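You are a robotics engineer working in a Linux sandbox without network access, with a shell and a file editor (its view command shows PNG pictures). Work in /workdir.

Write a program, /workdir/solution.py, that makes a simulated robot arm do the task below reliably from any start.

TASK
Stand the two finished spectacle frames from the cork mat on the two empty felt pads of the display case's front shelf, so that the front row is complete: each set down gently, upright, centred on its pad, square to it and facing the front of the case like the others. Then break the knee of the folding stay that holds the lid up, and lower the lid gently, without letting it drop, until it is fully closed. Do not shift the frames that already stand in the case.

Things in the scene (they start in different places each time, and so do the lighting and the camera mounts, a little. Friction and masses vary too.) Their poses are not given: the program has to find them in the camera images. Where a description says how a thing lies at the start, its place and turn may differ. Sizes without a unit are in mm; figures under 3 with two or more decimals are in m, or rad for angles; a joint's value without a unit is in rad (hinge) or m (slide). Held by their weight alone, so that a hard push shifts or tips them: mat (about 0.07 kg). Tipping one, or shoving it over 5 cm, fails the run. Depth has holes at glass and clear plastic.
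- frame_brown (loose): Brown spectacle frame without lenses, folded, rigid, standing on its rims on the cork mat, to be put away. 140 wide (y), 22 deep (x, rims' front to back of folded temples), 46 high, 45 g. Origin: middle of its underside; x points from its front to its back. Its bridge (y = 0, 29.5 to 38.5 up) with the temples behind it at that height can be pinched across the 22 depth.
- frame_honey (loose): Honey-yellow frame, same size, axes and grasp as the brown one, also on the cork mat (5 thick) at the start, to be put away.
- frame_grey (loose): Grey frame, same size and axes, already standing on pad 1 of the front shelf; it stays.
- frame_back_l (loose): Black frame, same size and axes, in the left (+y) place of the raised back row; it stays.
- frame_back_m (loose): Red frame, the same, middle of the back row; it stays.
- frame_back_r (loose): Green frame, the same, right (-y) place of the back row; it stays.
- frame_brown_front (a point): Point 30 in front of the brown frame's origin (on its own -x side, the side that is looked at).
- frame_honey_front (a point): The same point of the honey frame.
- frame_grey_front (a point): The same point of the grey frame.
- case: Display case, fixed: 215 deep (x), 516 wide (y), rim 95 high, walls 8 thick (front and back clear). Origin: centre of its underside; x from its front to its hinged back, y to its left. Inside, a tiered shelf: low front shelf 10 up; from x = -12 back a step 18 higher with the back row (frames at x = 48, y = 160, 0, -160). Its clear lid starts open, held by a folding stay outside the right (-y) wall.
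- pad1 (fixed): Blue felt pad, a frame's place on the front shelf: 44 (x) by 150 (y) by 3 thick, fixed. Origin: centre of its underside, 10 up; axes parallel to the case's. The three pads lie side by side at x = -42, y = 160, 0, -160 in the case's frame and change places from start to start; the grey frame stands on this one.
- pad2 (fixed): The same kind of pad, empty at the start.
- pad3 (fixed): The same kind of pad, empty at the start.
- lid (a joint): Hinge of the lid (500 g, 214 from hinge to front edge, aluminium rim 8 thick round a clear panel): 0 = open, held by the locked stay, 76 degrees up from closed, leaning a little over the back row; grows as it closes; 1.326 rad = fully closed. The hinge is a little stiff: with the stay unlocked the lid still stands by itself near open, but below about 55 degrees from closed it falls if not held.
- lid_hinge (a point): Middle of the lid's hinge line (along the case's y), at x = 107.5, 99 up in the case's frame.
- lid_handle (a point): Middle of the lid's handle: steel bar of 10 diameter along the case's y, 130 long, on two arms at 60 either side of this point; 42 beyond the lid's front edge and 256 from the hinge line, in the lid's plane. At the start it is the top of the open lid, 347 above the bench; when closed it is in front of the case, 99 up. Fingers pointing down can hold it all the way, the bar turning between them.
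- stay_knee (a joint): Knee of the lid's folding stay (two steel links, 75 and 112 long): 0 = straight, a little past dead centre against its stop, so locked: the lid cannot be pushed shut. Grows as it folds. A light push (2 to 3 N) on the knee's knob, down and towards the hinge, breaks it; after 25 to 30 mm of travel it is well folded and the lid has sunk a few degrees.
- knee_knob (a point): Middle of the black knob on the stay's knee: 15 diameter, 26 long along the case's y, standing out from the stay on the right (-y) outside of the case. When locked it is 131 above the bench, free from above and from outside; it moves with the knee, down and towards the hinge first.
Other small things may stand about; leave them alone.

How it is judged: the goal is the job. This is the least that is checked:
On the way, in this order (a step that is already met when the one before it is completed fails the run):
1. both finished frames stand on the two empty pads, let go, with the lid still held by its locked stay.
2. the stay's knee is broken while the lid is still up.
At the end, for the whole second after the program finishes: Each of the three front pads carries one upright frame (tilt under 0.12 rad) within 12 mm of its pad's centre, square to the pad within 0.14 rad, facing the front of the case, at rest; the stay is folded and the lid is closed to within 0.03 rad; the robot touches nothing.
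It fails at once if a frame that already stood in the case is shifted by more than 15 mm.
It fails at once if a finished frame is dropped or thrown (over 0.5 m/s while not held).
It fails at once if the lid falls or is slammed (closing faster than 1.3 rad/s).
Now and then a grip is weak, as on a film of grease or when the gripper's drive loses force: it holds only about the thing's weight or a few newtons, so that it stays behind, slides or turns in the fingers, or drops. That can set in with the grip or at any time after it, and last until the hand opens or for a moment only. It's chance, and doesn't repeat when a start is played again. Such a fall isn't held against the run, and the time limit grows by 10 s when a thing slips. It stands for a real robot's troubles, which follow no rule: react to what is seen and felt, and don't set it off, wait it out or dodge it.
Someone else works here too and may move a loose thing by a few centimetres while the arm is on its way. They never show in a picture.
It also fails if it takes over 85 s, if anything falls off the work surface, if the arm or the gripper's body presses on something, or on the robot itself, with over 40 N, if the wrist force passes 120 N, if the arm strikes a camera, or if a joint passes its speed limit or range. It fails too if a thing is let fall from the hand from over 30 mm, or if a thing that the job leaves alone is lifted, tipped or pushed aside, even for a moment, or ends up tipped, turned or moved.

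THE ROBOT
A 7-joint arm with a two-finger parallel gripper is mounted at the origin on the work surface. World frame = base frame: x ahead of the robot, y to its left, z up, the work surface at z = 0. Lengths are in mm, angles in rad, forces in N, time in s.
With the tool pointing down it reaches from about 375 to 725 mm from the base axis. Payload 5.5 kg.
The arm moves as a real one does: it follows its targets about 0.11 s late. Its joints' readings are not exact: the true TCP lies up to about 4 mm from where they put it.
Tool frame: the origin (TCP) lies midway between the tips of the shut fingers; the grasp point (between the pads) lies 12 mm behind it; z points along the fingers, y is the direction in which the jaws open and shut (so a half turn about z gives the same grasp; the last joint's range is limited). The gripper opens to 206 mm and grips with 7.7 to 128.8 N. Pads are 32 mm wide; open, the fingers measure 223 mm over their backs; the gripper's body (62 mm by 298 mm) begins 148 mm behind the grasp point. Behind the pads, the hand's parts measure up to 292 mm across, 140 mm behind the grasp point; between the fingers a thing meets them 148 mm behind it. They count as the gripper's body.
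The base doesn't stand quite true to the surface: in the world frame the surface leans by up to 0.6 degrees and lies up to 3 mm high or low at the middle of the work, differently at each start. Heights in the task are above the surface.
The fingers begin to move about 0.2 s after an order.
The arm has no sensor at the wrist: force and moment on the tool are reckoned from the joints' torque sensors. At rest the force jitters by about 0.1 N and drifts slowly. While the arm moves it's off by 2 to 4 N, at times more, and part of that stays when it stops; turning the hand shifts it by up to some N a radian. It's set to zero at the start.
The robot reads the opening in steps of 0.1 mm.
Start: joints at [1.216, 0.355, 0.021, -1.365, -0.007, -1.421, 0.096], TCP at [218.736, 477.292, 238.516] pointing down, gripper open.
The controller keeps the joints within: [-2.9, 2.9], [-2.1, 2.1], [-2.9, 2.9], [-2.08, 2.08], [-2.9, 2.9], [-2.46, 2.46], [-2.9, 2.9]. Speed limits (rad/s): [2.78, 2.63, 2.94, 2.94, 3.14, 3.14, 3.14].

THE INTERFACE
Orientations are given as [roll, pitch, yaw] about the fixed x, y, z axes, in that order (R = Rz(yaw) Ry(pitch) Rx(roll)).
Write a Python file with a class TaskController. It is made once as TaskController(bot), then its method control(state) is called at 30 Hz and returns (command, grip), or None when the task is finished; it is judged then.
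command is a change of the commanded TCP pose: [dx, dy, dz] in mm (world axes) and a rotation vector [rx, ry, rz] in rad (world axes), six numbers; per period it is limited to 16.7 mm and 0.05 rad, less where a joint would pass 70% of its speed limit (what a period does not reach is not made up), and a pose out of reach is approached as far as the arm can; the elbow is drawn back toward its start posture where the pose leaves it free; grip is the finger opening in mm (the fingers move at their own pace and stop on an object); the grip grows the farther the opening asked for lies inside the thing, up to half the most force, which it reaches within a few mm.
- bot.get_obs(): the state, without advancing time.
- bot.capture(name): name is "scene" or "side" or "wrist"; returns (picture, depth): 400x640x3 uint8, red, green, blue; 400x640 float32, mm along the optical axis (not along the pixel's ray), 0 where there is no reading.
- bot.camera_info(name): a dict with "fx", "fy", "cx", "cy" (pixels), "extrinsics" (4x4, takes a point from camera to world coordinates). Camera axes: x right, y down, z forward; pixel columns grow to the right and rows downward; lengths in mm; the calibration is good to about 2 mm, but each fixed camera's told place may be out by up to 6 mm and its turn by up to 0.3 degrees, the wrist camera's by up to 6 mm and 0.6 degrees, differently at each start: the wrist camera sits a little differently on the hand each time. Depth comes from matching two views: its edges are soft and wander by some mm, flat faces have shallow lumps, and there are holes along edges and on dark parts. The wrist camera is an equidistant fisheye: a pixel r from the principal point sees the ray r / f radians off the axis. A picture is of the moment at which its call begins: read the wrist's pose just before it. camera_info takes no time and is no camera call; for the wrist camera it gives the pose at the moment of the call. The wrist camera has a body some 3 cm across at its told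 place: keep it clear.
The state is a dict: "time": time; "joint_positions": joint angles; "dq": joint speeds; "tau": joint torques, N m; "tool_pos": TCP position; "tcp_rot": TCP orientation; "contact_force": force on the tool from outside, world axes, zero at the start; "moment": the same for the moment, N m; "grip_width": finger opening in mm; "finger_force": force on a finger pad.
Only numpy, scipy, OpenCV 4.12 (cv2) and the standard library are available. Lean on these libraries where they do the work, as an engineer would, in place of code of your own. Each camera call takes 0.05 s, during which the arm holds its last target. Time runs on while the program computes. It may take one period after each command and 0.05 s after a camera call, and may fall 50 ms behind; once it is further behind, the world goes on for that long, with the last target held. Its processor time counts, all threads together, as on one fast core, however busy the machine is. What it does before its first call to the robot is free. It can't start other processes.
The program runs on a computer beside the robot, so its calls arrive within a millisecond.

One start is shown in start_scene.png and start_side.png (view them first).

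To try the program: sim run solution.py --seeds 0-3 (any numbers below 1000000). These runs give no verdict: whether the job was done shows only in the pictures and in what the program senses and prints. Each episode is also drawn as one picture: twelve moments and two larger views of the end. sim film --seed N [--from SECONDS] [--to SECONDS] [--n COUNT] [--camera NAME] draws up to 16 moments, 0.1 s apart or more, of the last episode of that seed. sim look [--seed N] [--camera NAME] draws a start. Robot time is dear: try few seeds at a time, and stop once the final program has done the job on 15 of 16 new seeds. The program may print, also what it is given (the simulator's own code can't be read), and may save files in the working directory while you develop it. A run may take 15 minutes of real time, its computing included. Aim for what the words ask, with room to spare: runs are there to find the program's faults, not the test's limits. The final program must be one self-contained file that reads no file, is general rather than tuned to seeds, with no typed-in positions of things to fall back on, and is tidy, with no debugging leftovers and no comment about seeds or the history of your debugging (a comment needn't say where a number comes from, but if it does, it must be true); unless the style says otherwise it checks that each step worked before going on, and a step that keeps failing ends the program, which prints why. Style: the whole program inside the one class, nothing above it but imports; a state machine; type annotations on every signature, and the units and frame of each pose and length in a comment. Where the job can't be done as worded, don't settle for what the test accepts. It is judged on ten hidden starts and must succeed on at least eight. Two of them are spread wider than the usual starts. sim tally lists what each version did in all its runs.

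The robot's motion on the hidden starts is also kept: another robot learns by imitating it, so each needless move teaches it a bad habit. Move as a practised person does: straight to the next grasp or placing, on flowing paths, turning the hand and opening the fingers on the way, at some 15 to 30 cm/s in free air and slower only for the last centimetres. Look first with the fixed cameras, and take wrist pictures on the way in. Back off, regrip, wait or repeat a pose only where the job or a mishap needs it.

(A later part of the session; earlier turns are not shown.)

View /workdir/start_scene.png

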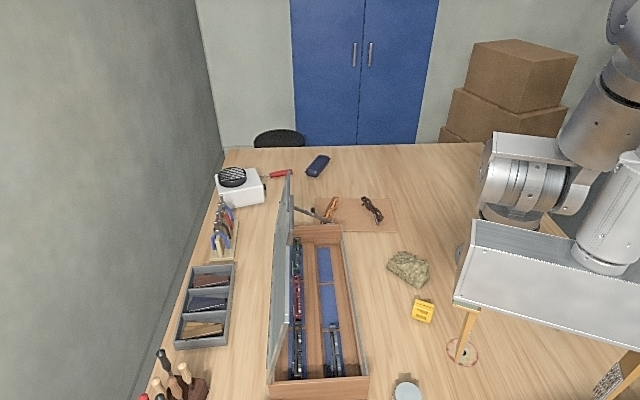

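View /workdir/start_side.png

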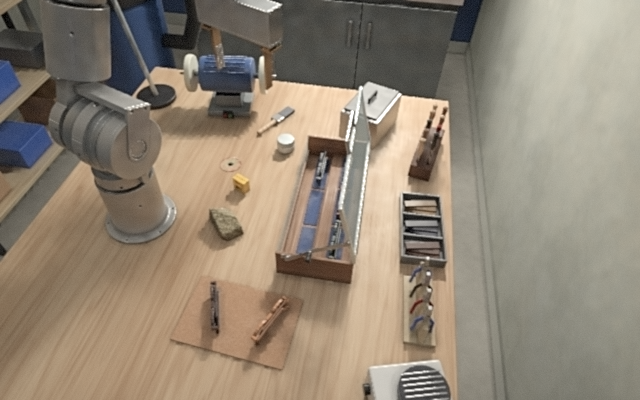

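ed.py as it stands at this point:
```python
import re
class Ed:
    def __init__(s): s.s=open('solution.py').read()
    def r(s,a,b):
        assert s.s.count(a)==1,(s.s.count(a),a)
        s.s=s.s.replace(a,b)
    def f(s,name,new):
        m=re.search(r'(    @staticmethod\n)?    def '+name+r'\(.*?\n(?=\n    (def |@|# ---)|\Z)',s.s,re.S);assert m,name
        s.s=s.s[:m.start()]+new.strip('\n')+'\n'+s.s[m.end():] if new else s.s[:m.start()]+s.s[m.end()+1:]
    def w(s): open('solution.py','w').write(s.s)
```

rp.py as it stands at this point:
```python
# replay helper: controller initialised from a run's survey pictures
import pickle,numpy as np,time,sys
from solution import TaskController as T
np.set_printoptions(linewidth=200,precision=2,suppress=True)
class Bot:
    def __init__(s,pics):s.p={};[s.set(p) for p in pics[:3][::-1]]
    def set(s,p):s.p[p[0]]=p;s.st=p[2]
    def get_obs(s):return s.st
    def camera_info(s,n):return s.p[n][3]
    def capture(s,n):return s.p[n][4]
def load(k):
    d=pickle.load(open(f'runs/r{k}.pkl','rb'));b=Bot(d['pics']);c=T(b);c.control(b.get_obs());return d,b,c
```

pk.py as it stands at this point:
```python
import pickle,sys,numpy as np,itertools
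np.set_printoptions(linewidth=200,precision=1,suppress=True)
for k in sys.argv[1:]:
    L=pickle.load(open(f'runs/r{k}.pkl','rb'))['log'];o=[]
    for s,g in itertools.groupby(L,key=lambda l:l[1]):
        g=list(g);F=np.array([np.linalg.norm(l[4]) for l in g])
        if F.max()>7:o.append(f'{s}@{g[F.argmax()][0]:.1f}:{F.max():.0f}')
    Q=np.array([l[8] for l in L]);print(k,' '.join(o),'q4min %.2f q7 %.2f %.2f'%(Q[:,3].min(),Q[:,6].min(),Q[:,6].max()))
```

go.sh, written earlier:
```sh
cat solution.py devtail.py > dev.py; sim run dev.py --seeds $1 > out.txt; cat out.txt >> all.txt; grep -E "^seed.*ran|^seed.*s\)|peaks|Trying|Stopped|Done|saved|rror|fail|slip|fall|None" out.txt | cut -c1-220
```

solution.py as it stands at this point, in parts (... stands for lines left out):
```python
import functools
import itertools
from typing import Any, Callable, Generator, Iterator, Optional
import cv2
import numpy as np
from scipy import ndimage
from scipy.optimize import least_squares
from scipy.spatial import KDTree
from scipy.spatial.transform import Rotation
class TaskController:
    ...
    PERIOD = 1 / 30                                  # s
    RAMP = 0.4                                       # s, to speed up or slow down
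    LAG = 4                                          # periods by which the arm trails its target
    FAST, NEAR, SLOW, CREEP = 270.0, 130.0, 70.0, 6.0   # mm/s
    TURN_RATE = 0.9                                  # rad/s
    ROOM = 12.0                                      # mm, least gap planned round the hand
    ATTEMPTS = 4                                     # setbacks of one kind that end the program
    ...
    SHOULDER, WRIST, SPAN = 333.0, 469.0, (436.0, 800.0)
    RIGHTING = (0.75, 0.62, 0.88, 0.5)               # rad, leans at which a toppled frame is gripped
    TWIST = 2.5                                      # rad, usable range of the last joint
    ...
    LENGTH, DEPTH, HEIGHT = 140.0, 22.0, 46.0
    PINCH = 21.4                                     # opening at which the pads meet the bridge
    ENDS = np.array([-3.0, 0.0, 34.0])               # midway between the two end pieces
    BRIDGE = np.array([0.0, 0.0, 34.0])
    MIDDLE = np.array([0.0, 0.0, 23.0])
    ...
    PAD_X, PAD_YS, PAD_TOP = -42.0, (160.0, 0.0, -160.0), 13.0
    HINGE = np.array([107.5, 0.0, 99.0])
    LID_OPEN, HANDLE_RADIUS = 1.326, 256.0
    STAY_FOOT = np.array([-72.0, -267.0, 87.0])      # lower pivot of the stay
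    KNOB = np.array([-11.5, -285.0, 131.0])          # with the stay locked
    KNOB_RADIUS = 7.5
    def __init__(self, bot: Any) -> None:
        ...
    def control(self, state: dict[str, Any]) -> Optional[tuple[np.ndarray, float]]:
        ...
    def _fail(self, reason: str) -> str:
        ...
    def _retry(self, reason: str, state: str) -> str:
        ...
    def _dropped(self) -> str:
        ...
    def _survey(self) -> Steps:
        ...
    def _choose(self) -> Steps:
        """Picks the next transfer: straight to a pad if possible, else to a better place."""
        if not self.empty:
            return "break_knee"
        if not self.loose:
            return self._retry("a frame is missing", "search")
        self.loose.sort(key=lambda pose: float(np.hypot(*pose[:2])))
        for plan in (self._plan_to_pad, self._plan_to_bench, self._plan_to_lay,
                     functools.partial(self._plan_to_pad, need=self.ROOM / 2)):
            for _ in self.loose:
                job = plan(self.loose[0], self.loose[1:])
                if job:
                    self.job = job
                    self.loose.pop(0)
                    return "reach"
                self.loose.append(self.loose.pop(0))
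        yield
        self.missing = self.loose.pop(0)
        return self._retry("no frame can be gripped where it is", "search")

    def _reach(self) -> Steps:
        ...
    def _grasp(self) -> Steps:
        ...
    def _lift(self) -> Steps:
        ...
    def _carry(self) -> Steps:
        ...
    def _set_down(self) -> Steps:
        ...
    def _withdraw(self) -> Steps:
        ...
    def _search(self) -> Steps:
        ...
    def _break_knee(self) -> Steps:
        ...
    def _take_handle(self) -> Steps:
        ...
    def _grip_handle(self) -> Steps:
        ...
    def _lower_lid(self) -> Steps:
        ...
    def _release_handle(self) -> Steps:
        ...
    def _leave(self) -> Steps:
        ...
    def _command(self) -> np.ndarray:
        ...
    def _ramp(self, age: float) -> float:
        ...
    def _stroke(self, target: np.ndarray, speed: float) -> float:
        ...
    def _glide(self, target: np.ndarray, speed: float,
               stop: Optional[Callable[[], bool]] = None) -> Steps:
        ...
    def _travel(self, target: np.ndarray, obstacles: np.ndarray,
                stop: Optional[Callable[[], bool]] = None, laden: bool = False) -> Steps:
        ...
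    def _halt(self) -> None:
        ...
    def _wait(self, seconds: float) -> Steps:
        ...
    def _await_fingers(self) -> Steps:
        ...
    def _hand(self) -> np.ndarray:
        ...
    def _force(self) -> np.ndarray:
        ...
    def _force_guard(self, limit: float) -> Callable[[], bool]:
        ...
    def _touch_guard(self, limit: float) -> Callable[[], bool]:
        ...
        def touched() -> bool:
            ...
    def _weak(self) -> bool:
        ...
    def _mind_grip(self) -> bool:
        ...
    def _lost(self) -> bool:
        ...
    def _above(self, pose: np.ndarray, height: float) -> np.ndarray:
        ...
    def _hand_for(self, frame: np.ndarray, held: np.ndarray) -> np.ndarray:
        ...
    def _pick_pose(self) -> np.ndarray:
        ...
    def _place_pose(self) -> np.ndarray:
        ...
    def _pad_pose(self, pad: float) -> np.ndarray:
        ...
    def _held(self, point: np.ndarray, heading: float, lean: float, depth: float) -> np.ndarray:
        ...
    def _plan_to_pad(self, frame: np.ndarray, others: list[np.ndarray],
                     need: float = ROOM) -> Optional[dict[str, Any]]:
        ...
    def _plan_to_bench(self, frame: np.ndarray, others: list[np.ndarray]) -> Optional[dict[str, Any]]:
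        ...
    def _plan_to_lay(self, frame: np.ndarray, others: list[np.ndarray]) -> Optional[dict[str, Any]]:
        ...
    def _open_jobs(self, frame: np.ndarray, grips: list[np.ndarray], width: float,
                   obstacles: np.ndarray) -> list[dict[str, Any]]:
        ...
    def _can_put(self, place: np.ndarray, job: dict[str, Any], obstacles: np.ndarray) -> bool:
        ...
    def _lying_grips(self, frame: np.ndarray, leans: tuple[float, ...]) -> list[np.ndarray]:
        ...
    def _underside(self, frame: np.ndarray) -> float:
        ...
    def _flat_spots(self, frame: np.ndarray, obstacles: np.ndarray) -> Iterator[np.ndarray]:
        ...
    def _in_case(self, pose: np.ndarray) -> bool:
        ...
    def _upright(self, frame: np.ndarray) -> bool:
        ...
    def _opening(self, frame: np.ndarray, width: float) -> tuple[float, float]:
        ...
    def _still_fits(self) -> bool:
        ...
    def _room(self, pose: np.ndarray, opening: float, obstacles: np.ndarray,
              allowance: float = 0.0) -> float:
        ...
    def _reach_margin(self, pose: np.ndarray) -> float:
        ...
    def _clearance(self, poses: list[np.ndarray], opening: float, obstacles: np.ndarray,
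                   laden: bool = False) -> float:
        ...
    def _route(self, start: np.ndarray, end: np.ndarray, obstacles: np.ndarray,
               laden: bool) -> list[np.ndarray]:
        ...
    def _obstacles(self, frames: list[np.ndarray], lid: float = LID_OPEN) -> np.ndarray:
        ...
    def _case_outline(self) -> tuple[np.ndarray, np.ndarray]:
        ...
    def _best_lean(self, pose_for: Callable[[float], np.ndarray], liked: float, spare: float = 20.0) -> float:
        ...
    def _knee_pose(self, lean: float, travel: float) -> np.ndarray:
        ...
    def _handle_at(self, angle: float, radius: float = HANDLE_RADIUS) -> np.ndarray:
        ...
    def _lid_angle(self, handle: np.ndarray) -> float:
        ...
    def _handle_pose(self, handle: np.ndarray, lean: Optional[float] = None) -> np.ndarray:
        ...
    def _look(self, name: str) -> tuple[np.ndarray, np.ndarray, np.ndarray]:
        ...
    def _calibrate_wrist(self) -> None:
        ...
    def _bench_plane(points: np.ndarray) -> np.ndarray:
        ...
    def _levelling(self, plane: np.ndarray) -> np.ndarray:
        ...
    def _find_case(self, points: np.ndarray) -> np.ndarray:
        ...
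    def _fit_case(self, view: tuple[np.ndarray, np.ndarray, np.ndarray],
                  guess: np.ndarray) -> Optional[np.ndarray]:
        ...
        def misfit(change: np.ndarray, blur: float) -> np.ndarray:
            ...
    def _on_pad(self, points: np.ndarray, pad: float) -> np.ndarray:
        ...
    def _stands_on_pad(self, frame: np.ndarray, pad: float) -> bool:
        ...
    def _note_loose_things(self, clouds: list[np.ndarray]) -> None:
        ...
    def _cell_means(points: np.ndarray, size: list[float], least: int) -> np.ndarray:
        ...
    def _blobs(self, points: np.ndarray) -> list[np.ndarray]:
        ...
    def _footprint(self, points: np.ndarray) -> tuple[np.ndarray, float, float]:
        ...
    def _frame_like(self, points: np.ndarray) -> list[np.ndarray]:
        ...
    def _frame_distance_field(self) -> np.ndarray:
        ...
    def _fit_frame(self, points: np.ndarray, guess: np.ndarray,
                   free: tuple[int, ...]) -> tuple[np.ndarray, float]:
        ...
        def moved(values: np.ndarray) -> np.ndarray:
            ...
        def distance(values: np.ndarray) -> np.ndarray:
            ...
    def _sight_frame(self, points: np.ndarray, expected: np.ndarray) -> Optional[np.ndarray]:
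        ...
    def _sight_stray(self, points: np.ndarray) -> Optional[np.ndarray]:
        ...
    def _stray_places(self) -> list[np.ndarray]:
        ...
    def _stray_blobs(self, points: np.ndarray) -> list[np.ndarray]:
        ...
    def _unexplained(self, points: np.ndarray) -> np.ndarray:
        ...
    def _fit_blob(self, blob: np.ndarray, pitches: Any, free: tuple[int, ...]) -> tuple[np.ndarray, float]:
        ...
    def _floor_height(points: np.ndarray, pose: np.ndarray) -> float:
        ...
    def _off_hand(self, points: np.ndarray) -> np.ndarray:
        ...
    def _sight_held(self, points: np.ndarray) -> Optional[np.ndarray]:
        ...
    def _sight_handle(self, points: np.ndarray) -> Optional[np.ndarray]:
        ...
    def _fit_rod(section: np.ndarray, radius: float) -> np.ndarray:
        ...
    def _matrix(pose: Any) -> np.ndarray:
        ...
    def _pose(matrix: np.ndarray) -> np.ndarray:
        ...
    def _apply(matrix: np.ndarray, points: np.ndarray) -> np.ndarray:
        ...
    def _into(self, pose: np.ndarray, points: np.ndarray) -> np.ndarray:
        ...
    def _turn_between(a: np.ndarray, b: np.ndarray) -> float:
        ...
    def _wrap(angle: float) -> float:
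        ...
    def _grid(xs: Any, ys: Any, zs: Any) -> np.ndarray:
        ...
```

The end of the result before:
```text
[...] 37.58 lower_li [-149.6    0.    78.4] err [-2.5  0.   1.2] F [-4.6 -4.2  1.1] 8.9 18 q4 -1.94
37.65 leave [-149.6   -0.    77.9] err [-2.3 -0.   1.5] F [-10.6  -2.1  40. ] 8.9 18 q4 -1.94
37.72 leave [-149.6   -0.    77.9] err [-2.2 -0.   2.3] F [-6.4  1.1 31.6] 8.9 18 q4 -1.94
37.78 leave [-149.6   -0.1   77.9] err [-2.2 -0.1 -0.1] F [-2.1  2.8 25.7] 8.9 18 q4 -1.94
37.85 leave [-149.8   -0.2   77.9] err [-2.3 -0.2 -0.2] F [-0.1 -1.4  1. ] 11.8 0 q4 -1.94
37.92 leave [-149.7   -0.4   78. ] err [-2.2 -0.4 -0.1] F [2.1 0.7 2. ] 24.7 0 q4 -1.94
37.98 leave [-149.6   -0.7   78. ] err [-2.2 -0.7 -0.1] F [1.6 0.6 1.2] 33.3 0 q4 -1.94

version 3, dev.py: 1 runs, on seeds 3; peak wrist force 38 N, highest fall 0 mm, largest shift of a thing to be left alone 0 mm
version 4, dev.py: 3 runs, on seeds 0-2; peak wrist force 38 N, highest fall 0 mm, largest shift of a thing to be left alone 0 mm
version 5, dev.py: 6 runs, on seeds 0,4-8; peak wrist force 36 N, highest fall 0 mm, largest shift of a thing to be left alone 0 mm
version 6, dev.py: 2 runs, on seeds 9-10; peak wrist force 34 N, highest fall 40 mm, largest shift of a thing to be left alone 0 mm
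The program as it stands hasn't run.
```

```bash
cd /workdir; python3 - <<'E'
from ed import Ed
e=Ed()
e.f('_reach','''
    def _reach(self) -> Steps:
        """Brings the open fingers to just above the frame, looking at it again on the way in."""
        job = self.job
        self.grip = job["opening"]
        yield from self._travel(self._above(self._pick_pose(), 100.0), self._obstacles(self.loose + [job["frame"]]))
        yield from self._wait(0.13)
        low = False
        for look in range(5):
            points = self._look("wrist")[0]
            frame = self._sight_frame(points, job["frame"])
            if frame is None:
                if look > 0:
                    break
                yield from self._wait(0.3)           # a finger may hide it until the hand arrives
                continue
            if not low and self.loose and self._upright(self.loose[0]):
                other = self._sight_frame(points, self.loose[0])
                if other is not None and np.hypot(*(other - frame)[:2]) > 20.0:
                    self.loose[0] = other
            before, turned = self._pick_pose(), self._turn_between(frame, job["frame"])
            job["frame"] = frame
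            moved = turned > 0.15 or np.hypot(*(self._pick_pose() - before)[:2]) > 6.0
            if low and not moved:
                return "grasp"
            if turned > 0.5 or not self._still_fits():
                self.loose.append(frame)
                yield from self._rise_to(frame[2] + 90.0)
                return self._retry("the frame needs another grip", "choose")
            yield from self._glide(self._above(self._pick_pose(), 58.0), self.NEAR)
            yield from self._glide(self._above(self._pick_pose(), 32.0), 100.0)
            low = True
        self.missing = job["frame"]
        return self._retry("the frame is not where it was seen", "search")
''')
e.r("""        if self.goal[2] < 125.0:
            yield from self._glide(self._above(self.goal, 135.0 - self.goal[2]), self.NEAR)
            yield from self._wait(self.RAMP)
""","""        yield from self._rise_to(135.0)
        yield from self._wait(0.3)
""")
e.r("""    def _halt(self)""",'''    def _rise_to(self, height: float) -> Steps:
        if self.goal[2] < height - 10.0:
            yield from self._glide(self._above(self.goal, height - self.goal[2]), self.NEAR)

    def _halt(self)''')
e.r("0.05 + 2.6 * max(angle - 0.02, 0.0)","0.028 + 2.8 * max(angle - 0.005, 0.0)")
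e.r("""            misfit = max(abs(length - self.LENGTH) / 30, abs(width - self.DEPTH) / 18, abs(top - 47) / 11)
            if misfit < 1.0:
                found.append((misfit, pose + [0, 0, 5, 0, 0, 0]))
        return [pose for _, pose in sorted(found, key=lambda entry: entry[0])]""","""            misfit = max((length - self.LENGTH) / 30, (self.LENGTH - length) / 75,
                         abs(width - self.DEPTH) / 18, abs(top - 47) / 11)
            if misfit < 1.0:
                found.append((misfit, pose + [0, 0, self.MAT, 0, 0, 0]))
        return found""")
e.r('''def _frame_like(self, points: np.ndarray) -> list[np.ndarray]:
        """Rough poses of the things that have a standing frame's size, likeliest first."""''','''def _frame_like(self, points: np.ndarray) -> list[tuple[float, np.ndarray]]:
        """Misfit (0 to 1) and rough pose of each thing that may be a standing, partly hidden frame."""''')
e.r("""    ENDS = np""","""    MAT = 5.0                                        # thickness of the mat that it starts on
    ENDS = np""")
e.r("""            for pose in self._frame_like(points):
                if all(np.hypot(*(pose - known)[:2]) > 50.0 for known in self.loose):
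                    self.loose.append(pose)
""","""            found += [(misfit + 0.3 * rank, pose) for misfit, pose in self._frame_like(points)]
        for _, pose in sorted(found, key=lambda entry: entry[0]):
            if all(np.hypot(*(pose - known)[:2]) > 60.0 for known in self.loose):
                self.loose.append(pose)
""")
e.r("self.loose, rest = [], []","self.loose, rest, found = [], [], []")
e.r("        for points in clouds:\n","        for rank, points in enumerate(clouds):\n")
e.r('"""Sorts what stands outside the case into loose frames and clutter."""','"""Sorts what is outside the case into floor, loose frames and clutter; best view first."""')
e.w()
E
cat > t.py <<'E'
from rp import *
for k in (0,2,3,4,5,6,7,8,9,10,11):
    d=pickle.load(open(f'runs/r{k}.pkl','rb'));b=Bot(d['pics']);c=T(b);f=c._frame_like;o=[]
    def g(p):
        r=f(p);o.append([(round(float(m),2),int(q[0]),int(q[1]),round(float(q[5]),1)) for m,q in r]);return r
    c._frame_like=g;c.control(b.get_obs());print(k,o)
E
python3 t.py
```

```text
0 [[(0.09, 372, -348, 0.1), (0.15, 512, -352, -0.3)], [(0.13, 372, -346, 0.2), (0.41, 509, -350, -0.3)]]
2 [[(0.03, 366, -373, -0.3), (0.11, 514, -396, -0.1)], [(0.38, 368, -368, -0.3), (0.55, 517, -392, -0.0)]]
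3 [[(0.14, 415, -314, -0.9), (0.1, 545, -339, -0.4)], [(0.57, 415, -297, -0.8)]]
4 [[(0.07, 388, -293, -0.4), (0.1, 534, -347, 0.2)], [(0.37, 389, -283, -0.4), (0.43, 536, -351, 0.2)]]
5 [[(0.12, 378, -336, -0.2), (0.26, 544, -340, 0.4)], [(0.54, 386, -315, -0.2), (0.52, 552, -349, 0.3)]]
6 [[(0.18, 407, -341, 0.5), (0.13, 579, -379, -0.3)], [(0.16, 408, -344, 0.4)]]
7 [[(0.3, 486, -221, 0.8), (0.15, 629, -213, -0.3)], [(0.48, 478, -219, 0.8)]]
8 [[(0.07, 356, -342, -0.3), (0.13, 467, -321, -0.3)], [(0.45, 354, -335, -0.3), (0.37, 460, -326, -0.4)]]
9 [[(0.12, 383, -402, -0.6), (0.19, 512, -403, -0.3)], [(0.26, 386, -395, -0.6)]]
10 [[(0.04, 431, -398, -0.1), (0.26, 568, -417, 0.4)], [(0.54, 437, -385, -0.1)]]
11 [[(0.16, 403, -304, 0.6), (0.2, 535, -280, -0.2)], [(0.17, 403, -298, 0.5), (0.5, 535, -277, -0.2)]]
```

```bash
cd /workdir; python3 - <<'E'
from ed import Ed
e=Ed()
e.r("""        if not self.loose:
            return self._retry("a frame is missing", "search")
""","""        if not self.loose:
            if self.job:                             # a part of it may have been taken for clutter
                self.missing = self.job["frame"]
                near = np.hypot(*(self.clutter[:, :2] - self.missing[:2]).T) < 220.0
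                self.clutter = self.clutter[~near | (self.clutter[:, 2] > 60.0)]
            return self._retry("the fixed cameras did not show every frame", "search")
""")
e.r("""        if frame is None:
            return self._retry("a frame cannot be found", "search")""","""        if frame is None:
            self.missing = self.job.get("frame")
            return self._retry("a frame cannot be found", "search")""")
e.w()
E
sed -n 1,640p solution.py | head -c 29000
```

```bash
cd /workdir; bash go.sh 11-16; python3 pk.py 12 13 14 15 16 17; grep -E "_sight_frame" out.txt | grep -v None | cut -c1-140 | head -60
```

```text
import functools
import itertools
from typing import Any, Callable, Generator, Iterator, Optional

import cv2
import numpy as np
from scipy import ndimage
from scipy.optimize import least_squares
from scipy.spatial import KDTree
from scipy.spatial.transform import Rotation


class TaskController:
    """Stands two spectacle frames in a display case, unlocks the lid's stay and shuts the lid.

    The gripper's body is too long to fit under the open lid with the jaws across a frame's
    depth, so a frame is carried by its two ends, the hand leaning a little away from the lid.

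    Units: mm, rad, N, s. A pose is [x, y, z, roll, pitch, yaw], R = Rz Ry Rx. Frames:
      bench  the world frame, levelled so that the work surface is z = 0; every pose and point
             is in it unless a comment says otherwise.
      hand   origin at the TCP, x towards the wrist camera, y along the jaws, z from the finger
             tips to the wrist: a hand pointing down has no roll and no pitch.
      case, frame  as in the task's description.

    Each state is a generator that yields once per control period and returns the next state.
    """

    Steps = Generator[None, None, Any]

    PERIOD = 1 / 30                                  # s
    RAMP = 0.4                                       # s, to speed up or slow down
    LAG = 4                                          # periods by which the arm trails its target
    FAST, NEAR, SLOW, CREEP = 270.0, 130.0, 70.0, 6.0   # mm/s
    TURN_RATE = 0.9                                  # rad/s
    ROOM = 12.0                                      # mm, least gap planned round the hand
    ATTEMPTS = 4                                     # setbacks of one kind that end the program

    # Arm, mm: shoulder height, wrist to TCP, and the usable span from shoulder to wrist.
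    SHOULDER, WRIST, SPAN = 333.0, 469.0, (436.0, 800.0)
    RIGHTING = (0.75, 0.62, 0.88, 0.5)               # rad, leans at which a toppled frame is gripped
    TWIST = 2.5                                      # rad, usable range of the last joint

    # Spectacle frame, mm, frame's own axes.
    LENGTH, DEPTH, HEIGHT = 140.0, 22.0, 46.0
    PINCH = 21.4                                     # opening at which the pads meet the bridge
    MAT = 5.0                                        # thickness of the mat that it starts on
    ENDS = np.array([-3.0, 0.0, 34.0])               # midway between the two end pieces
    BRIDGE = np.array([0.0, 0.0, 34.0])
    MIDDLE = np.array([0.0, 0.0, 23.0])

    # Case, mm, case frame; lid angles in rad up from closed.
    PAD_X, PAD_YS, PAD_TOP = -42.0, (160.0, 0.0, -160.0), 13.0
    HINGE = np.array([107.5, 0.0, 99.0])
    LID_OPEN, HANDLE_RADIUS = 1.326, 256.0
    STAY_FOOT = np.array([-72.0, -267.0, 87.0])      # lower pivot of the stay
    KNOB = np.array([-11.5, -285.0, 131.0])          # with the stay locked
    KNOB_RADIUS = 7.5

    def __init__(self, bot: Any) -> None:
        cv2.setNumThreads(1)
        self.shape = self._frame_distance_field()
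        self.outline = np.argwhere(self.shape < 0)[::7] - [30.0, 90.0, 20.0]   # frame's own axes
        self.case_points = self._case_outline()
        self.bot = bot
        self.obs = bot.get_obs()
        self.rays: dict[str, np.ndarray] = {}        # per camera: pixel rays at unit depth
        self.bench = np.eye(4)                       # world -> bench
        self.wrist_fix = np.eye(4)                   # true wrist camera -> told wrist camera
        self.case = np.zeros(6)                      # pose
        self.clutter = np.zeros((0, 3))              # points of the things that stand about
        self.floor = np.zeros((0, 3))                # points of the bench and of flat things on it
        self.loose: list[np.ndarray] = []            # poses of the frames still to be put away
        self.empty: list[float] = []                 # y of the empty pads, mm, case frame
        self.missing: Optional[np.ndarray] = None    # pose near which a frame was lost
        self.job: dict[str, Any] = {}                # the transfer in hand, see _plan_to_pad
        self.leans = [0.0, 0.0]                      # of the hand at the shut and open lid, rad
        self.handle = np.zeros(3)                    # middle of the lid's handle
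        self.unloaded = np.zeros(3)                  # force read just before gripping the handle, N
        self.setbacks: dict[str, int] = {}
        self.goal = self._hand()                     # hand pose at which all strokes end
        self.sent = self.goal.copy()                 # hand pose last commanded
        self.strokes: list[list[Any]] = []           # [change of pose, cruise time s, age s]
        self.grip = float(self.obs["grip_width"])    # commanded opening, mm
        self.states: dict[str, Callable[[], TaskController.Steps]] = {
            "survey": self._survey, "choose": self._choose, "reach": self._reach,
            "grasp": self._grasp, "lift": self._lift, "carry": self._carry, "set_down": self._set_down,
            "withdraw": self._withdraw, "search": self._search, "break_knee": self._break_knee,
            "take_handle": self._take_handle, "grip_handle": self._grip_handle,
            "lower_lid": self._lower_lid, "leave": self._leave,
        }
        self.state = "survey"
        self.steps = self._survey()

    def control(self, state: dict[str, Any]) -> Optional[tuple[np.ndarray, float]]:
        self.obs = state
        while self.state in self.states:
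            try:
                next(self.steps)
                return self._command(), self.grip
            except StopIteration as end:
                self.state = end.value
                if self.state in self.states:
                    self.steps = self.states[self.state]()
        return None

    def _fail(self, reason: str) -> str:
        print(f"Stopped in state '{self.state}': {reason}")
        return "failed"

    def _retry(self, reason: str, state: str) -> str:
        """Goes on to `state` after a setback, unless that setback keeps coming back."""
        self.setbacks[reason] = self.setbacks.get(reason, 0) + 1
        if self.setbacks[reason] >= self.ATTEMPTS:
            return self._fail(f"{reason}, {self.ATTEMPTS} times")
        print(f"Trying again: {reason}")
        return state

    def _dropped(self) -> str:
        self.missing = self._hand() * [1, 1, 0, 0, 0, 0]
        return self._retry("the frame slipped out of the fingers", "search")

    # ---------------------------------------------------------------- states

    def _survey(self) -> Steps:
        """Finds the bench, the case, its empty pads and the loose frames before moving."""
        self._calibrate_wrist()
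        views, planes = [], []
        for name in ("side", "scene"):
            points, blue, eye = self._look(name)
            planes.append(self._bench_plane(points))
            level = self._levelling(planes[-1])
            views.append((self._apply(level, points), blue, self._apply(level, eye)))
        self.bench = self._levelling(np.mean(planes, axis=0))
        self.goal = self._hand()
        self.sent = self.goal.copy()
        points = np.vstack([view[0] for view in views])
        rough = self._find_case(points)
        fits = [fit for fit in (self._fit_case(view, rough) for view in views) if fit is not None]
        if not fits:
            yield
            self.bench = np.eye(4)
            return self._retry("the case was not found", "survey")
        self.case = np.mean(fits, axis=0)
        taken = max(self.PAD_YS, key=lambda y: len(self._on_pad(points, y)))
        self.empty = [y for y in self.PAD_YS if y != taken]
        self._note_loose_things([view[0] for view in views])
        return "choose"

    def _choose(self) -> Steps:
        """Picks the next transfer: straight to a pad if possible, else to a better place."""
        if not self.empty:
            return "break_knee"
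        if not self.loose:
            if self.job:                             # a part of it may have been taken for clutter
                self.missing = self.job["frame"]
                near = np.hypot(*(self.clutter[:, :2] - self.missing[:2]).T) < 220.0
                self.clutter = self.clutter[~near | (self.clutter[:, 2] > 60.0)]
            return self._retry("the fixed cameras did not show every frame", "search")
        self.loose.sort(key=lambda pose: float(np.hypot(*pose[:2])))
        for plan in (self._plan_to_pad, self._plan_to_bench, self._plan_to_lay,
                     functools.partial(self._plan_to_pad, need=self.ROOM / 2)):
            for _ in self.loose:
                job = plan(self.loose[0], self.loose[1:])
                if job:
                    self.job = job
                    self.loose.pop(0)
                    return "reach"
                self.loose.append(self.loose.pop(0))
        yield
        self.missing = self.loose.pop(0)
        return self._retry("no frame can be gripped where it is", "search")

    def _reach(self) -> Steps:
        """Brings the open fingers to just above the frame, looking at it again on the way in."""
        job = self.job
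        self.grip = job["opening"]
        yield from self._travel(self._above(self._pick_pose(), 100.0), self._obstacles(self.loose + [job["frame"]]))
        yield from self._wait(0.13)
        low = False
        for look in range(5):
            points = self._look("wrist")[0]
            frame = self._sight_frame(points, job["frame"])
            if frame is None:
                if look > 0:
                    break
                yield from self._wait(0.3)           # a finger may hide it until the hand arrives
                continue
            if not low and self.loose and self._upright(self.loose[0]):
                other = self._sight_frame(points, self.loose[0])
                if other is not None and np.hypot(*(other - frame)[:2]) > 20.0:
                    self.loose[0] = other
            before, turned = self._pick_pose(), self._turn_between(frame, job["frame"])
            job["frame"] = frame
            moved = turned > 0.15 or np.hypot(*(self._pick_pose() - before)[:2]) > 6.0
            if low and not moved:
                return "grasp"
            if turned > 0.5 or not self._still_fits():
                self.loose.append(frame)
                yield from self._rise_to(frame[2] + 90.0)
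                return self._retry("the frame needs another grip", "choose")
            yield from self._glide(self._above(self._pick_pose(), 58.0), self.NEAR)
            yield from self._glide(self._above(self._pick_pose(), 32.0), 100.0)
            low = True
        self.missing = job["frame"]
        return self._retry("the frame is not where it was seen", "search")

    def _grasp(self) -> Steps:
        """Comes down the last centimetres and closes the fingers with a moderate force."""
        job, pick = self.job, self._pick_pose()
        if self._upright(job["frame"]):
            bumped = yield from self._glide(pick, self.SLOW, self._force_guard(15.0))
            yield from self._wait(self.RAMP - 0.1)
        else:                                        # the tips go down almost to the bench
            bumped = yield from self._glide(self._above(pick, 6.0), self.SLOW, self._force_guard(15.0))
            yield from self._wait(self.RAMP)
            if not bumped and (yield from self._glide(pick, self.CREEP, self._touch_guard(2.0))):
                self._stroke(self._above(self.goal, 1.0), self.SLOW)
        if not bumped:
            self.grip = job["width"] - 1.4
            yield from self._await_fingers()
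            if not self._lost():
                return "lift"
        self.missing = job["frame"]
        return self._retry("the fingers did not close on the frame", "search")

    def _lift(self) -> Steps:
        """Lifts the frame clear, or puts it straight back if the grip turns out weak."""
        if not (yield from self._glide(self._above(self.goal, 55.0), self.NEAR, self._weak)):
            return "carry"
        if self._lost():
            return self._dropped()
        self.job.update(place=self.job["frame"], pad=None)
        return self._retry("the grip is too weak to carry the frame", "set_down")

    def _carry(self) -> Steps:
        """Takes the frame to above its place and sees there how it sits in the hand."""
        job, obstacles = self.job, self._obstacles(self.loose)
        rise = 115.0 if job["pad"] is not None else 55.0
        if (yield from self._travel(self._above(self._place_pose(), rise), obstacles, self._mind_grip, True)):
            return self._dropped()
        yield from self._wait(0.25)
        view = self._look("wrist")
        held = self._sight_held(view[0])
        if held is None:
            return self._dropped()
        job["held"] = held
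        if job["pad"] is None:
            job["place"][2] += self._floor_height(view[0], job["place"]) - self._underside(job["place"])
        else:
            case = self._fit_case(view, self.case)
            if case is None:
                return self._retry("the pads are not seen from above the case", "carry")
            self.case = case
            job["place"] = self._pad_pose(job["pad"])
            if self._room(self._place_pose(), self.LENGTH, obstacles[obstacles[:, 2] > 110.0]) < 0.1:
                spots = (spot for spot in self._flat_spots(job["frame"], obstacles)
                         if self._can_put(spot, job, obstacles))
                job.update(place=next(spots, job["frame"]), pad=None)
                return self._retry("the frame has turned in the fingers", "carry")
        self._stroke(self._above(self._place_pose(), rise), self.NEAR)
        return "set_down"

    def _set_down(self) -> Steps:
        """Lowers the frame until it is felt to stand."""
        place = self._place_pose()
        for height, speed in ((40.0, self.NEAR), (6.0, self.SLOW), (3.5, 20.0)):
            if self.goal[2] > place[2] + height and \
                    (yield from self._glide(self._above(place, height), speed, self._mind_grip)):
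                return self._dropped()
        felt = self._touch_guard(2.0)
        if not (yield from self._glide(place - [0, 0, 1, 0, 0, 0], self.CREEP, felt)) and not self._weak():
            yield from self._glide(place - [0, 0, 7, 0, 0, 0], self.CREEP, felt)
        return "withdraw"

    def _withdraw(self) -> Steps:
        """Lets go, rises, and checks on the way up how the frame stands on its pad."""
        job = self.job
        self.grip = min(self._opening(job["place"], job["width"])[0], job["width"] + 24.0)
        yield from self._await_fingers()
        start = self.goal.copy()
        yield from self._glide(self._above(start, 25.0), self.SLOW)
        yield from self._glide(self._above(start, 105.0 if self._in_case(start) else 75.0), 180.0)
        if job["pad"] is None:
            self.loose.append(job["place"])
            return "choose"
        frame = self._sight_frame(self._look("wrist")[0], job["place"])
        if frame is None:
            self.missing = job["place"]
            return self._retry("the frame is not where it was put", "search")
        if not self._stands_on_pad(frame, job["pad"]):
            self.loose.append(frame)
            return self._retry("the frame does not stand true on its pad", "choose")
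        self.empty.remove(job["pad"])
        return "choose"

    def _search(self) -> Steps:
        """Finds a frame again: where it was lost, else wherever the fixed cameras suggest."""
        self.grip = max(self.obs["grip_width"], self.job.get("width", self.LENGTH) + 8.5)
        yield from self._await_fingers()
        yield from self._rise_to(135.0)
        yield from self._wait(0.3)
        self.grip = self.LENGTH + 60.0
        places, self.missing = [] if self.missing is None else [self.missing], None
        frame = self._sight_stray(self._look("wrist")[0])
        if frame is None:
            places = self._stray_places() + places
        while frame is None and places:
            x, y = places.pop(0)[:2]
            over = np.array([x - 30.0, y, 170.0, 0.0, -0.1, self.case[5]])
            local = self._into(self.case, over[:3])
            if abs(local[1]) < 430.0:                # keep in front of the lid
                over[:3] = self._apply(self._matrix(self.case), np.minimum(local, [-70.0, np.inf, np.inf]))
            over[4] = -self._best_lean(lambda lean: np.r_[over[:4], -lean, over[5]], 0.1)
            yield from self._travel(over, self._obstacles(self.loose))
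            yield from self._wait(self.RAMP)
            frame = self._sight_stray(self._look("wrist")[0])
        if frame is None:
            self.missing = self.job.get("frame")
            return self._retry("a frame cannot be found", "search")
        pads = [pad for pad in self.empty if self._stands_on_pad(frame, pad)]
        if pads:
            self.empty.remove(pads[0])
        else:
            self.loose.append(frame)
        return "choose"

    def _break_knee(self) -> Steps:
        """Pushes the knob round the stay's lower pivot with the shut finger tips."""
        self.grip = 0.0
        lean = self._best_lean(lambda lean: self._knee_pose(lean, 31.0), 0.3, 4.0)
        over = self._above(self._knee_pose(lean, 0.0), 45.0)
        yield from self._travel(over, self._obstacles([]))
        yield from self._wait(0.15)
        case = self._fit_case(self._look("wrist"), self.case)
        self.case = self.case if case is None else case
        yield from self._glide(self._above(self._knee_pose(lean, 0.0), 10.0), self.NEAR)
        guard = self._force_guard(25.0)
        for travel in (0.0, 10.0, 20.0, 31.0):
            if (yield from self._glide(self._knee_pose(lean, travel), 40.0, guard)):
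                break
        yield from self._wait(self.RAMP - 0.1)
        yield from self._glide(self._above(self.goal, 60.0), 180.0)
        self.handle = self._handle_at(self.LID_OPEN - 0.09)
        return "take_handle"

    def _take_handle(self) -> Steps:
        """Checks from the lid's angle that the knee has given, and brings the jaws round the handle."""
        self.grip = 50.0
        self.leans = [self._best_lean(lambda lean: self._handle_pose(self._handle_at(angle), lean), liked)
                      for angle, liked in ((0.0, 0.2), (self.LID_OPEN, 0.26))]
        over = self._above(self._handle_pose(self.handle), 65.0)
        yield from self._travel(over, self._obstacles([], self._lid_angle(self.handle)))
        yield from self._wait(0.2)
        handle = self._sight_handle(self._look("wrist")[0])
        if handle is None:
            return self._retry("the lid's handle is not seen", "take_handle")
        self.handle = handle
        if self._lid_angle(handle) > self.LID_OPEN - 0.03:
            return self._retry("the stay is still locked", "break_knee")
        pose = self._handle_pose(handle)
        yield from self._glide(self._above(pose, 33.0), self.NEAR)
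        if (yield from self._glide(pose, self.SLOW, self._force_guard(15.0))):
            yield from self._glide(self._above(self.goal, 60.0), self.NEAR)
            return self._retry("the fingers bumped into the lid", "take_handle")
        return "grip_handle"

    def _grip_handle(self) -> Steps:
        """Closes the fingers lightly, so that the bar can turn between them."""
        self.grip = 9.45
        yield from self._wait(0.3)
        self.unloaded = self._force()
        yield from self._await_fingers()
        while self.obs["finger_force"] < 3.0 and self.grip > 8.5:
            self.grip -= 0.04
            yield
        if self.obs["finger_force"] >= 1.0:
            return "lower_lid"
        yield from self._release_handle()
        return self._retry("the fingers did not close on the handle", "take_handle")

    def _lower_lid(self) -> Steps:
        """Leads the handle round the hinge, yielding along the lid, until the lid is felt to rest."""
        hinge = self._apply(self._matrix(self.case), self.HINGE)
        angle, radius = self._lid_angle(self.handle), float(np.linalg.norm(self.handle - hinge))
        offset = self.goal - self._handle_pose(self._handle_at(angle, radius))
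        rate, touched = 0.0, None                                        # rad/s
        while angle > -0.08:
            rate = min(0.62, 0.028 + 2.8 * max(angle - 0.005, 0.0), rate + 1.2 * self.PERIOD)
            angle -= rate * self.PERIOD
            force = self._force() - self.unloaded
            pull = float(force @ (self._handle_at(angle, 1.0) - hinge))
            give = 0.006 + 0.016 * np.cos(angle) ** 2                    # mm/N; the arm is stiffest in z
            radius += give * (pull - np.clip(pull, -2.5, 2.5))
            self.goal = self._handle_pose(self._handle_at(angle, radius)) + offset
            squeeze = np.interp(angle, (0.3, 0.8), (18.0, 9.0))          # N; friction bears the low lid
            self.grip = float(np.clip(self.grip + 0.002 * (self.obs["finger_force"] - squeeze), 7.5, 9.6))
            yield
            if angle > 1.0 and force @ (self._handle_at(angle + np.pi / 2, 1.0) - hinge) > 35.0:
                self._halt()
                yield from self._release_handle()
                return self._retry("the stay is still locked", "break_knee")
            if angle < 0.04:
                touched = touched or self._touch_guard(3.0)
                if touched():
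                    self._halt()
                    break
        return "leave"

    def _release_handle(self) -> Steps:
        self.grip = 36.0
        yield from self._await_fingers()
        yield from self._glide(self._above(self.goal, 70.0), self.NEAR)

    def _leave(self) -> Steps:
        """Lets go of the handle, rises clear and checks that the lid is shut."""
        yield from self._release_handle()
        yield from self._wait(self.RAMP + 0.1)
        handle = self._sight_handle(self._look("wrist")[0])
        if handle is None or self._lid_angle(handle) > 0.03:
            self.handle = self._handle_at(0.0) if handle is None else handle
            return self._retry("the lid is not shut", "take_handle")
        print("Done: the front row is complete and the lid is shut.")
        return "done"

    # ---------------------------------------------------------------- motion

    def _command(self) -> np.ndarray:
        """One period's change of the TCP pose, world axes. Overlapping strokes add up."""
        pose = self.goal.copy()
        for stroke in self.strokes:
            stroke[2] += self.PERIOD
            change, cruise, age = stroke
            pose -= change * (1.0 - (self._ramp(age) - self._ramp(age - cruise)) / cruise)
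        self.strokes = [s for s in self.strokes if s[2] < s[1] + self.RAMP]
        turn = Rotation.from_euler("xyz", pose[3:]) * Rotation.from_euler("xyz", self.sent[3:]).inv()
        change = np.array([pose[:3] - self.sent[:3], turn.as_rotvec()])
        self.sent = pose
        return (change @ self.bench[:3, :3]).ravel()

    def _ramp(self, age: float) -> float:
        """Way covered after `age` s by a speed that rises smoothly from 0 to 1."""
        u = min(max(age / self.RAMP, 0.0), 1.0)
        return self.RAMP * (u ** 3 - u ** 4 / 2) + max(age - self.RAMP, 0.0)

    def _stroke(self, target: np.ndarray, speed: float) -> float:
        """Starts a straight move to a hand pose; returns the time until it starts to slow, s."""
        change = target - self.goal
        cruise = max(np.linalg.norm(change[:3]) / speed,
                     np.linalg.norm(change[3:]) / self.TURN_RATE, self.PERIOD)
        self.strokes.append([change, cruise, 0.0])
        self.goal = target.copy()
        return cruise

    def _glide(self, target: np.ndarray, speed: float,
               stop: Optional[Callable[[], bool]] = None) -> Steps:
        """Moves until the next move can blend in. Returns True if `stop` cut it short."""
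        for _ in range(round(self._stroke(target, speed) / self.PERIOD)):
            yield
            if stop is not None and stop():
                self._halt()
                return True
        return False

    def _travel(self, target: np.ndarray, obstacles: np.ndarray,
                stop: Optional[Callable[[], bool]] = None, laden: bool = False) -> Steps:
        """Glides through free air to a hand pose. Returns True if `stop` cut it short."""
        for pose in self._route(self.goal, target, obstacles, laden):
            if (yield from self._glide(pose, self.FAST, stop)):
                return True
        return False

    def _rise_to(self, height: float) -> Steps:
        if self.goal[2] < height - 10.0:
            yield from self._glide(self._above(self.goal, height - self.goal[2]), self.NEAR)

    def _halt(self) -> None:
        """Drops all strokes and holds the hand at the height where it is."""
        self.strokes = []
        self.goal = self.sent.copy()
        self.goal[2] += np.clip(self._hand()[2] - self.sent[2], -4.0, 4.0)

    def _wait(self, seconds: float) -> Steps:
        for _ in range(round(seconds / self.PERIOD)):
            yield

    def _await_fingers(self) -> Steps:
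        """Waits until the fingers have obeyed the last order and stopped."""
        yield from self._wait(0.27)
        for _ in range(45):
            width = self.obs["grip_width"]
            yield
            if abs(self.obs["grip_width"] - width) < 0.25:
                break
        if not self.strokes and np.linalg.norm((self._hand() - self.sent)[:3]) > 7.0:
            self.sent = self._hand()                 # the arm fell short of an earlier target
            self.goal = self.sent.copy()

    # ---------------------------------------------------------------- touch

    def _hand(self) -> np.ndarray:
        """The measured hand pose."""
        tool = self._matrix(np.r_[self.obs["tool_pos"], self.obs["tcp_rot"]])
        return self._pose(self.bench @ tool @ np.diag([1.0, -1.0, -1.0, 1.0]))

    def _force(self) -> np.ndarray:
        """Force on the hand, N, bench axes."""
        return self.bench[:3, :3] @ self.obs["contact_force"]

    def _force_guard(self, limit: float) -> Callable[[], bool]:
        """A test that the force has changed by over `limit` N from now."""
        start = self._force()
        return lambda: bool(np.linalg.norm(self._force() - start) > limit)

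    def _touch_guard(self, limit: float) -> Callable[[], bool]:
        """A test, run every period, that the upward force has quickly risen by `limit` N."""
        past = [self._force()[2]]

        def touched() -> bool:
            past.append(self._force()[2])
            return bool(past[-1] - min(past[-12:]) > limit)
        return touched

    def _weak(self) -> bool:
        """Whether the fingers press far less than they were told to."""
        return bool(self.obs["finger_force"] < 9.0)

    def _mind_grip(self) -> bool:
        """Tightens a grip that has gone weak. Returns True if the frame is gone."""
        if self._weak():
            self.grip = self.job["width"] - 3.0
        return self._lost()

    def _lost(self) -> bool:
        """Whether the fingers, told to grip, have nothing of the frame's width between them."""
        spare = self.obs["grip_width"] - self.grip
        return bool(spare > 8.0 or (spare < 0.3 and self.obs["finger_force"] < 0.3))

    # ---------------------------------------------------------------- planning

    def _above(self, pose: np.ndarray, height: float) -> np.ndarray:
        """The hand pose `height` mm up from `pose`, drawn back the way that the hand leans."""
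        axis = self._matrix(pose)[:3, 2]
        slope = np.clip(np.hypot(*axis[:2]), 0.16, 0.25)
        lean = axis[:2] * slope / max(np.hypot(*axis[:2]), 0.02)
        return pose + np.r_[lean * height, height, 0.0, 0.0, 0.0]

    def _hand_for(self, frame: np.ndarray, held: np.ndarray) -> np.ndarray:
        """Hand pose at which a frame that has the pose `held` in the hand has the pose `frame`."""
        pose = self._pose(self._matrix(frame) @ np.linalg.inv(self._matrix(held)))
        azimuth = np.arctan2(pose[1], pose[0])
        pose[5] = azimuth + self._wrap(pose[5] - azimuth)
        return pose

    def _pick_pose(self) -> np.ndarray:
        return self._hand_for(self.job["frame"], self.job["held"])

    def _place_pose(self) -> np.ndarray:
        return self._hand_for(self.job["place"], self.job["held"])

    def _pad_pose(self, pad: float) -> np.ndarray:
        """Pose of a frame on the pad at y = `pad`; outer ones leave 1 mm more to the wall."""
        spot = [self.PAD_X, pad - np.sign(pad), self.PAD_TOP, 0.0, 0.0, 0.0]
        return self._pose(self._matrix(self.case) @ self._matrix(spot))

    def _held(self, point: np.ndarray, heading: float, lean: float, depth: float) -> np.ndarray:
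        """Pose in the hand of a frame gripped at `point` (frame's axes), `depth` mm up the pads."""
        hand = self._matrix(
```

```text
seed 11: ran (52.07 s, 0.17 s of it while the program computed)
  peaks (forces smoothed over 0.04 s; joint_speed as a share of its limit): {'wrist_N': 32.63, 'joint_speed': 0.51}
    Trying again: the lid is not shut
    Trying again: the lid is not shut
    Trying again: the lid is not shut
    Stopped in state 'leave': the lid is not shut, 4 times
    50.72 failed w=36.0 ff=0.0
    saved 15
seed 12: ran (35.02 s, 0.15 s of it while the program computed)
  peaks (forces smoothed over 0.04 s; joint_speed as a share of its limit): {'wrist_N': 34.75, 'joint_speed': 0.5}
    Done: the front row is complete and the lid is shut.
    saved 13
seed 13: ran (38.8 s, 0.2 s of it while the program computed)
  peaks (forces smoothed over 0.04 s; joint_speed as a share of its limit): {'wrist_N': 24.6, 'joint_speed': 0.48}
    Trying again: the grip is too weak to carry the frame
    Done: the front row is complete and the lid is shut.
    saved 14
seed 14: ran (34.75 s, 0.15 s of it while the program computed)
  peaks (forces smoothed over 0.04 s; joint_speed as a share of its limit): {'wrist_N': 24.55, 'joint_speed': 0.53}
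        22.43 _fit_case None
    Done: the front row is complete and the lid is shut.
    saved 12
seed 15: ran (33.36 s, 0.16 s of it while the program computed)
  peaks (forces smoothed over 0.04 s; joint_speed as a share of its limit): {'wrist_N': 26.69, 'joint_speed': 0.45}
        22.14 _fit_case None
    Done: the front row is complete and the lid is shut.
    saved 17
seed 16: ran (36.12 s, 0.15 s of it while the program computed)
  peaks (forces smoothed over 0.04 s; joint_speed as a share of its limit): {'wrist_N': 29.05, 'joint_speed': 0.55}
    Done: the front row is complete and the lid is shut.
    saved 16
12 withdraw@10.8:14 lift@16.5:12 withdraw@20.6:14 lower_lid@27.9:27 leave@31.9:23 q4min -1.97 q7 -0.84 1.65
13 withdraw@10.7:11 lift@16.7:17 grip_handle@29.2:10 lower_lid@29.4:30 leave@32.2:38 q4min -2.03 q7 -1.11 2.22
14 lift@9.6:12 withdraw@14.6:8 grasp@20.4:7 lift@20.5:18 withdraw@24.8:20 grip_handle@32.0:8 lower_lid@32.3:28 leave@36.0:28 q4min -1.99 q7 -1.40 2.15
15 withdraw@10.6:13 grasp@16.2:13 lift@16.3:11 withdraw@20.9:9 lower_lid@29.4:16 leave@32.5:28 grip_handle@37.9:32 lower_lid@38.0:30 leave@38.0:30 grip_handle@43.4:26 lower_lid@43.5:27 leave@43.6:19 grip_handle@49.0:26 lower_lid@49.1:26 leave@49.2:20 q4min -1.98 q7 -1.10 2.07
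16 withdraw@11.4:11 lift@17.8:14 withdraw@22.3:10 grip_handle@29.5:20 lower_lid@29.7:32 leave@33.3:26 q4min -1.98 q7 -1.45 2.09
17 withdraw@10.6:17 lift@15.9:12 withdraw@20.3:13 grip_handle@27.5:20 lower_lid@27.6:30 leave@30.6:29 q4min -1.96 q7 -0.89 2.06
        3.52 _sight_frame (array([ 374.65, -320.42,   -3.15,    0.  ,    0.  ,   -0.28]), array([ -95.33, -424.51,   -2.7 ]))
        3.52 _sight_frame (array([ 491.6 , -347.87,   -3.43,    0.  ,    0.  ,    0.4 ]), array([  23.5 , -442.09,   -2.99]))
        4.23 _sight_frame (array([ 374.28, -319.78,   -3.01,    0.  ,    0.  ,   -0.29]), array([ -95.75, -423.91,   -2.56]))
        11.73 _sight_frame (array([472.59, 258.91,   5.16,   0.  ,   0.  ,  -0.07]), array([-42.45, 159.52,  13.72]))
        14.32 _sight_frame (array([ 492.05, -347.55,   -2.79,    0.  ,    0.  ,    0.39]), array([  26.4 , -443.33,    5.77]))
        14.97 _sight_frame (array([ 492.21, -346.74,   -2.71,    0.  ,    0.  ,    0.39]), array([  26.5 , -442.51,    5.85]))
        22.13 _sight_frame (array([458.64, 100.76,   5.32,   0.  ,   0.  ,  -0.06]), array([-43.79,  -0.53,  13.67]))
        3.47 _sight_frame (array([ 425.02, -306.45,    2.03,    0.  ,    0.  ,    0.05]), array([ -95.33, -518.49,    2.58]))
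        3.47 _sight_frame (array([ 583.16, -278.22,    1.76,    0.  ,    0.  ,    0.53]), array([  64.29, -500.41,    2.31]))
        4.15 _sight_frame (array([ 424.75, -307.08,    2.77,    0.  ,    0.  ,    0.02]), array([ -95.64, -519.1 ,    3.33]))
        11.88 _sight_frame (array([434.53, 368.64,  11.62,   0.  ,   0.  ,   0.06]), array([-42.75, 158.41,  13.68]))
        14.70 _sight_frame (array([ 582.55, -277.17,    1.95,    0.  ,    0.  ,    0.54]), array([  66.76, -495.03,    4.01]))
        15.35 _sight_frame (array([ 582.34, -278.15,    2.64,    0.  ,    0.  ,    0.52]), array([  66.5 , -495.99,    4.7 ]))
        22.58 _sight_frame (array([443.35, 211.5 ,  11.54,   0.  ,   0.  ,   0.06]), array([-43.47,  -0.03,  13.82]))
        3.23 _sight_frame (array([ 406.44, -226.74,   -0.67,    0.  ,    0.  ,    0.51]), array([ -87.34, -407.78,   -1.4 ]))
        3.23 _sight_frame (array([ 543.53, -237.88,    0.05,    0.  ,    0.  ,    0.71]), array([  49.29, -423.53,   -0.69]))
        3.92 _sight_frame (array([ 407.05, -226.05,   -0.51,    0.  ,    0.  ,    0.51]), array([ -86.71, -407.11,   -1.24]))
        7.50 _sight_frame (array([ 406.14, -226.9 ,   -0.59,    0.  ,    0.  ,    0.52]), array([ -87.65, -407.92,   -1.32]))
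        7.50 _sight_frame (array([ 543.26, -238.24,    0.29,    0.  ,    0.  ,    0.72]), array([  49.01, -423.89,   -0.44]))
        8.15 _sight_frame (array([ 405.9 , -227.07,   -0.52,    0.  ,    0.  ,    0.51]), array([ -87.9 , -408.09,   -1.26]))
        15.82 _sight_frame (array([435.98, 340.19,   7.26,   0.  ,   0.  ,   0.04]), array([-42.02, 159.64,  13.46]))
        18.55 _sight_frame (array([ 543.31, -237.44,   -0.65,    0.  ,    0.  ,    0.71]), array([  49.54, -420.7 ,    5.54]))
        19.20 _sight_frame (array([ 543.28, -237.71,   -0.72,    0.  ,    0.  ,    0.71]), array([  49.5 , -420.98,    5.47]))
        25.97 _sight_frame (array([445.02,  25.42,   7.4 ,   0.  ,   0.  ,   0.03]), array([ -42.46, -158.85,   13.66]))
        3.87 _sight_frame (array([ 382.46, -421.96,    5.19,    0.  ,    0.  ,   -0.37]), array([-202.79, -411.28,    6.17]))
        3.87 _sight_frame (array([ 550.85, -454.41,    5.5 ,    0.  ,    0.  ,   -0.27]), array([ -35.11, -447.26,    6.49]))
        4.52 _sight_frame (array([ 381.5 , -422.34,    5.67,    0.  ,    0.  ,   -0.38]), array([-203.76, -411.64,    6.65]))
        11.98 _sight_frame (array([528.5 , 148.49,  12.98,   0.  ,   0.  ,   0.01]), array([-43.79, 159.21,  13.42]))
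        14.47 _sight_frame (array([ 550.5 , -454.36,    4.81,    0.  ,    0.  ,   -0.28]), array([ -29.29, -443.87,    5.25]))
        15.12 _sight_frame (array([ 550.25, -454.5 ,    5.07,    0.  ,    0.  ,   -0.27]), array([ -29.55, -444.  ,    5.51]))
        21.75 _sight_frame (array([ 534.41, -165.79,   13.27,    0.  ,    0.  ,    0.01]), array([ -43.65, -158.23,   13.38]))
        3.88 _sight_frame (array([ 419.69, -418.43,    5.35,    0.  ,    0.  ,   -0.17]), array([-130.69, -533.9 ,    5.48]))
        3.88 _sight_frame (array([ 578.67, -418.79,    4.18,    0.  ,    0.  ,   -0.5 ]), array([  27.92, -523.08,    4.3 ]))
        4.53 _sight_frame (array([ 420.3 , -419.22,    6.18,    0.  ,    0.  ,   -0.17]), array([-130.02, -534.65,    6.31]))
        11.72 _sight_frame (array([543.36, 106.65,  13.77,   0.  ,   0.  ,  -0.07]), array([-41.89,  -2.3 ,  13.82]))
        14.01 _sight_frame (array([ 578.19, -417.3 ,    4.99,    0.  ,    0.  ,   -0.51]), array([  31.1 , -522.31,    5.05]))
        14.66 _sight_frame (array([ 578.26, -418.04,    5.75,    0.  ,    0.  ,   -0.5 ]), array([  31.22, -523.04,    5.81]))
        21.46 _sight_frame (array([531.78, -47.04,  14.02,   0.  ,   0.  ,  -0.05]), array([ -42.94, -158.27,   14.  ]))
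        3.90 _sight_frame (array([ 375.28, -417.14,    6.51,    0.  ,    0.  ,    0.28]), array([-216.89, -583.55,    7.05]))
        3.90 _sight_frame (array([ 526.95, -465.01,    6.16,    0.  ,    0.  ,   -0.11]), array([ -67.94, -639.32,    6.7 ]))
        4.55 _sight_frame (array([ 375.51, -417.25,    6.66,    0.  ,    0.  ,    0.27]), array([-216.66, -583.66,    7.21]))
        12.65 _sight_frame (array([506.01, 328.71,  14.04,   0.  ,   0.  ,   0.05]), array([-43.66, 158.21,  13.49]))
        15.80 _sight_frame (array([ 526.4 , -464.35,    5.82,    0.  ,    0.  ,   -0.11]), array([ -59.47, -634.95,    5.26]))
        16.45 _sight_frame (array([ 526.5 , -464.03,    5.99,    0.  ,    0.  ,   -0.11]), array([ -59.36, -634.63,    5.44]))
        23.48 _sight_frame (array([522.04,  14.72,  14.22,   0.  ,   0.  ,   0.06]), array([ -43.14, -158.95,   13.53]))
```

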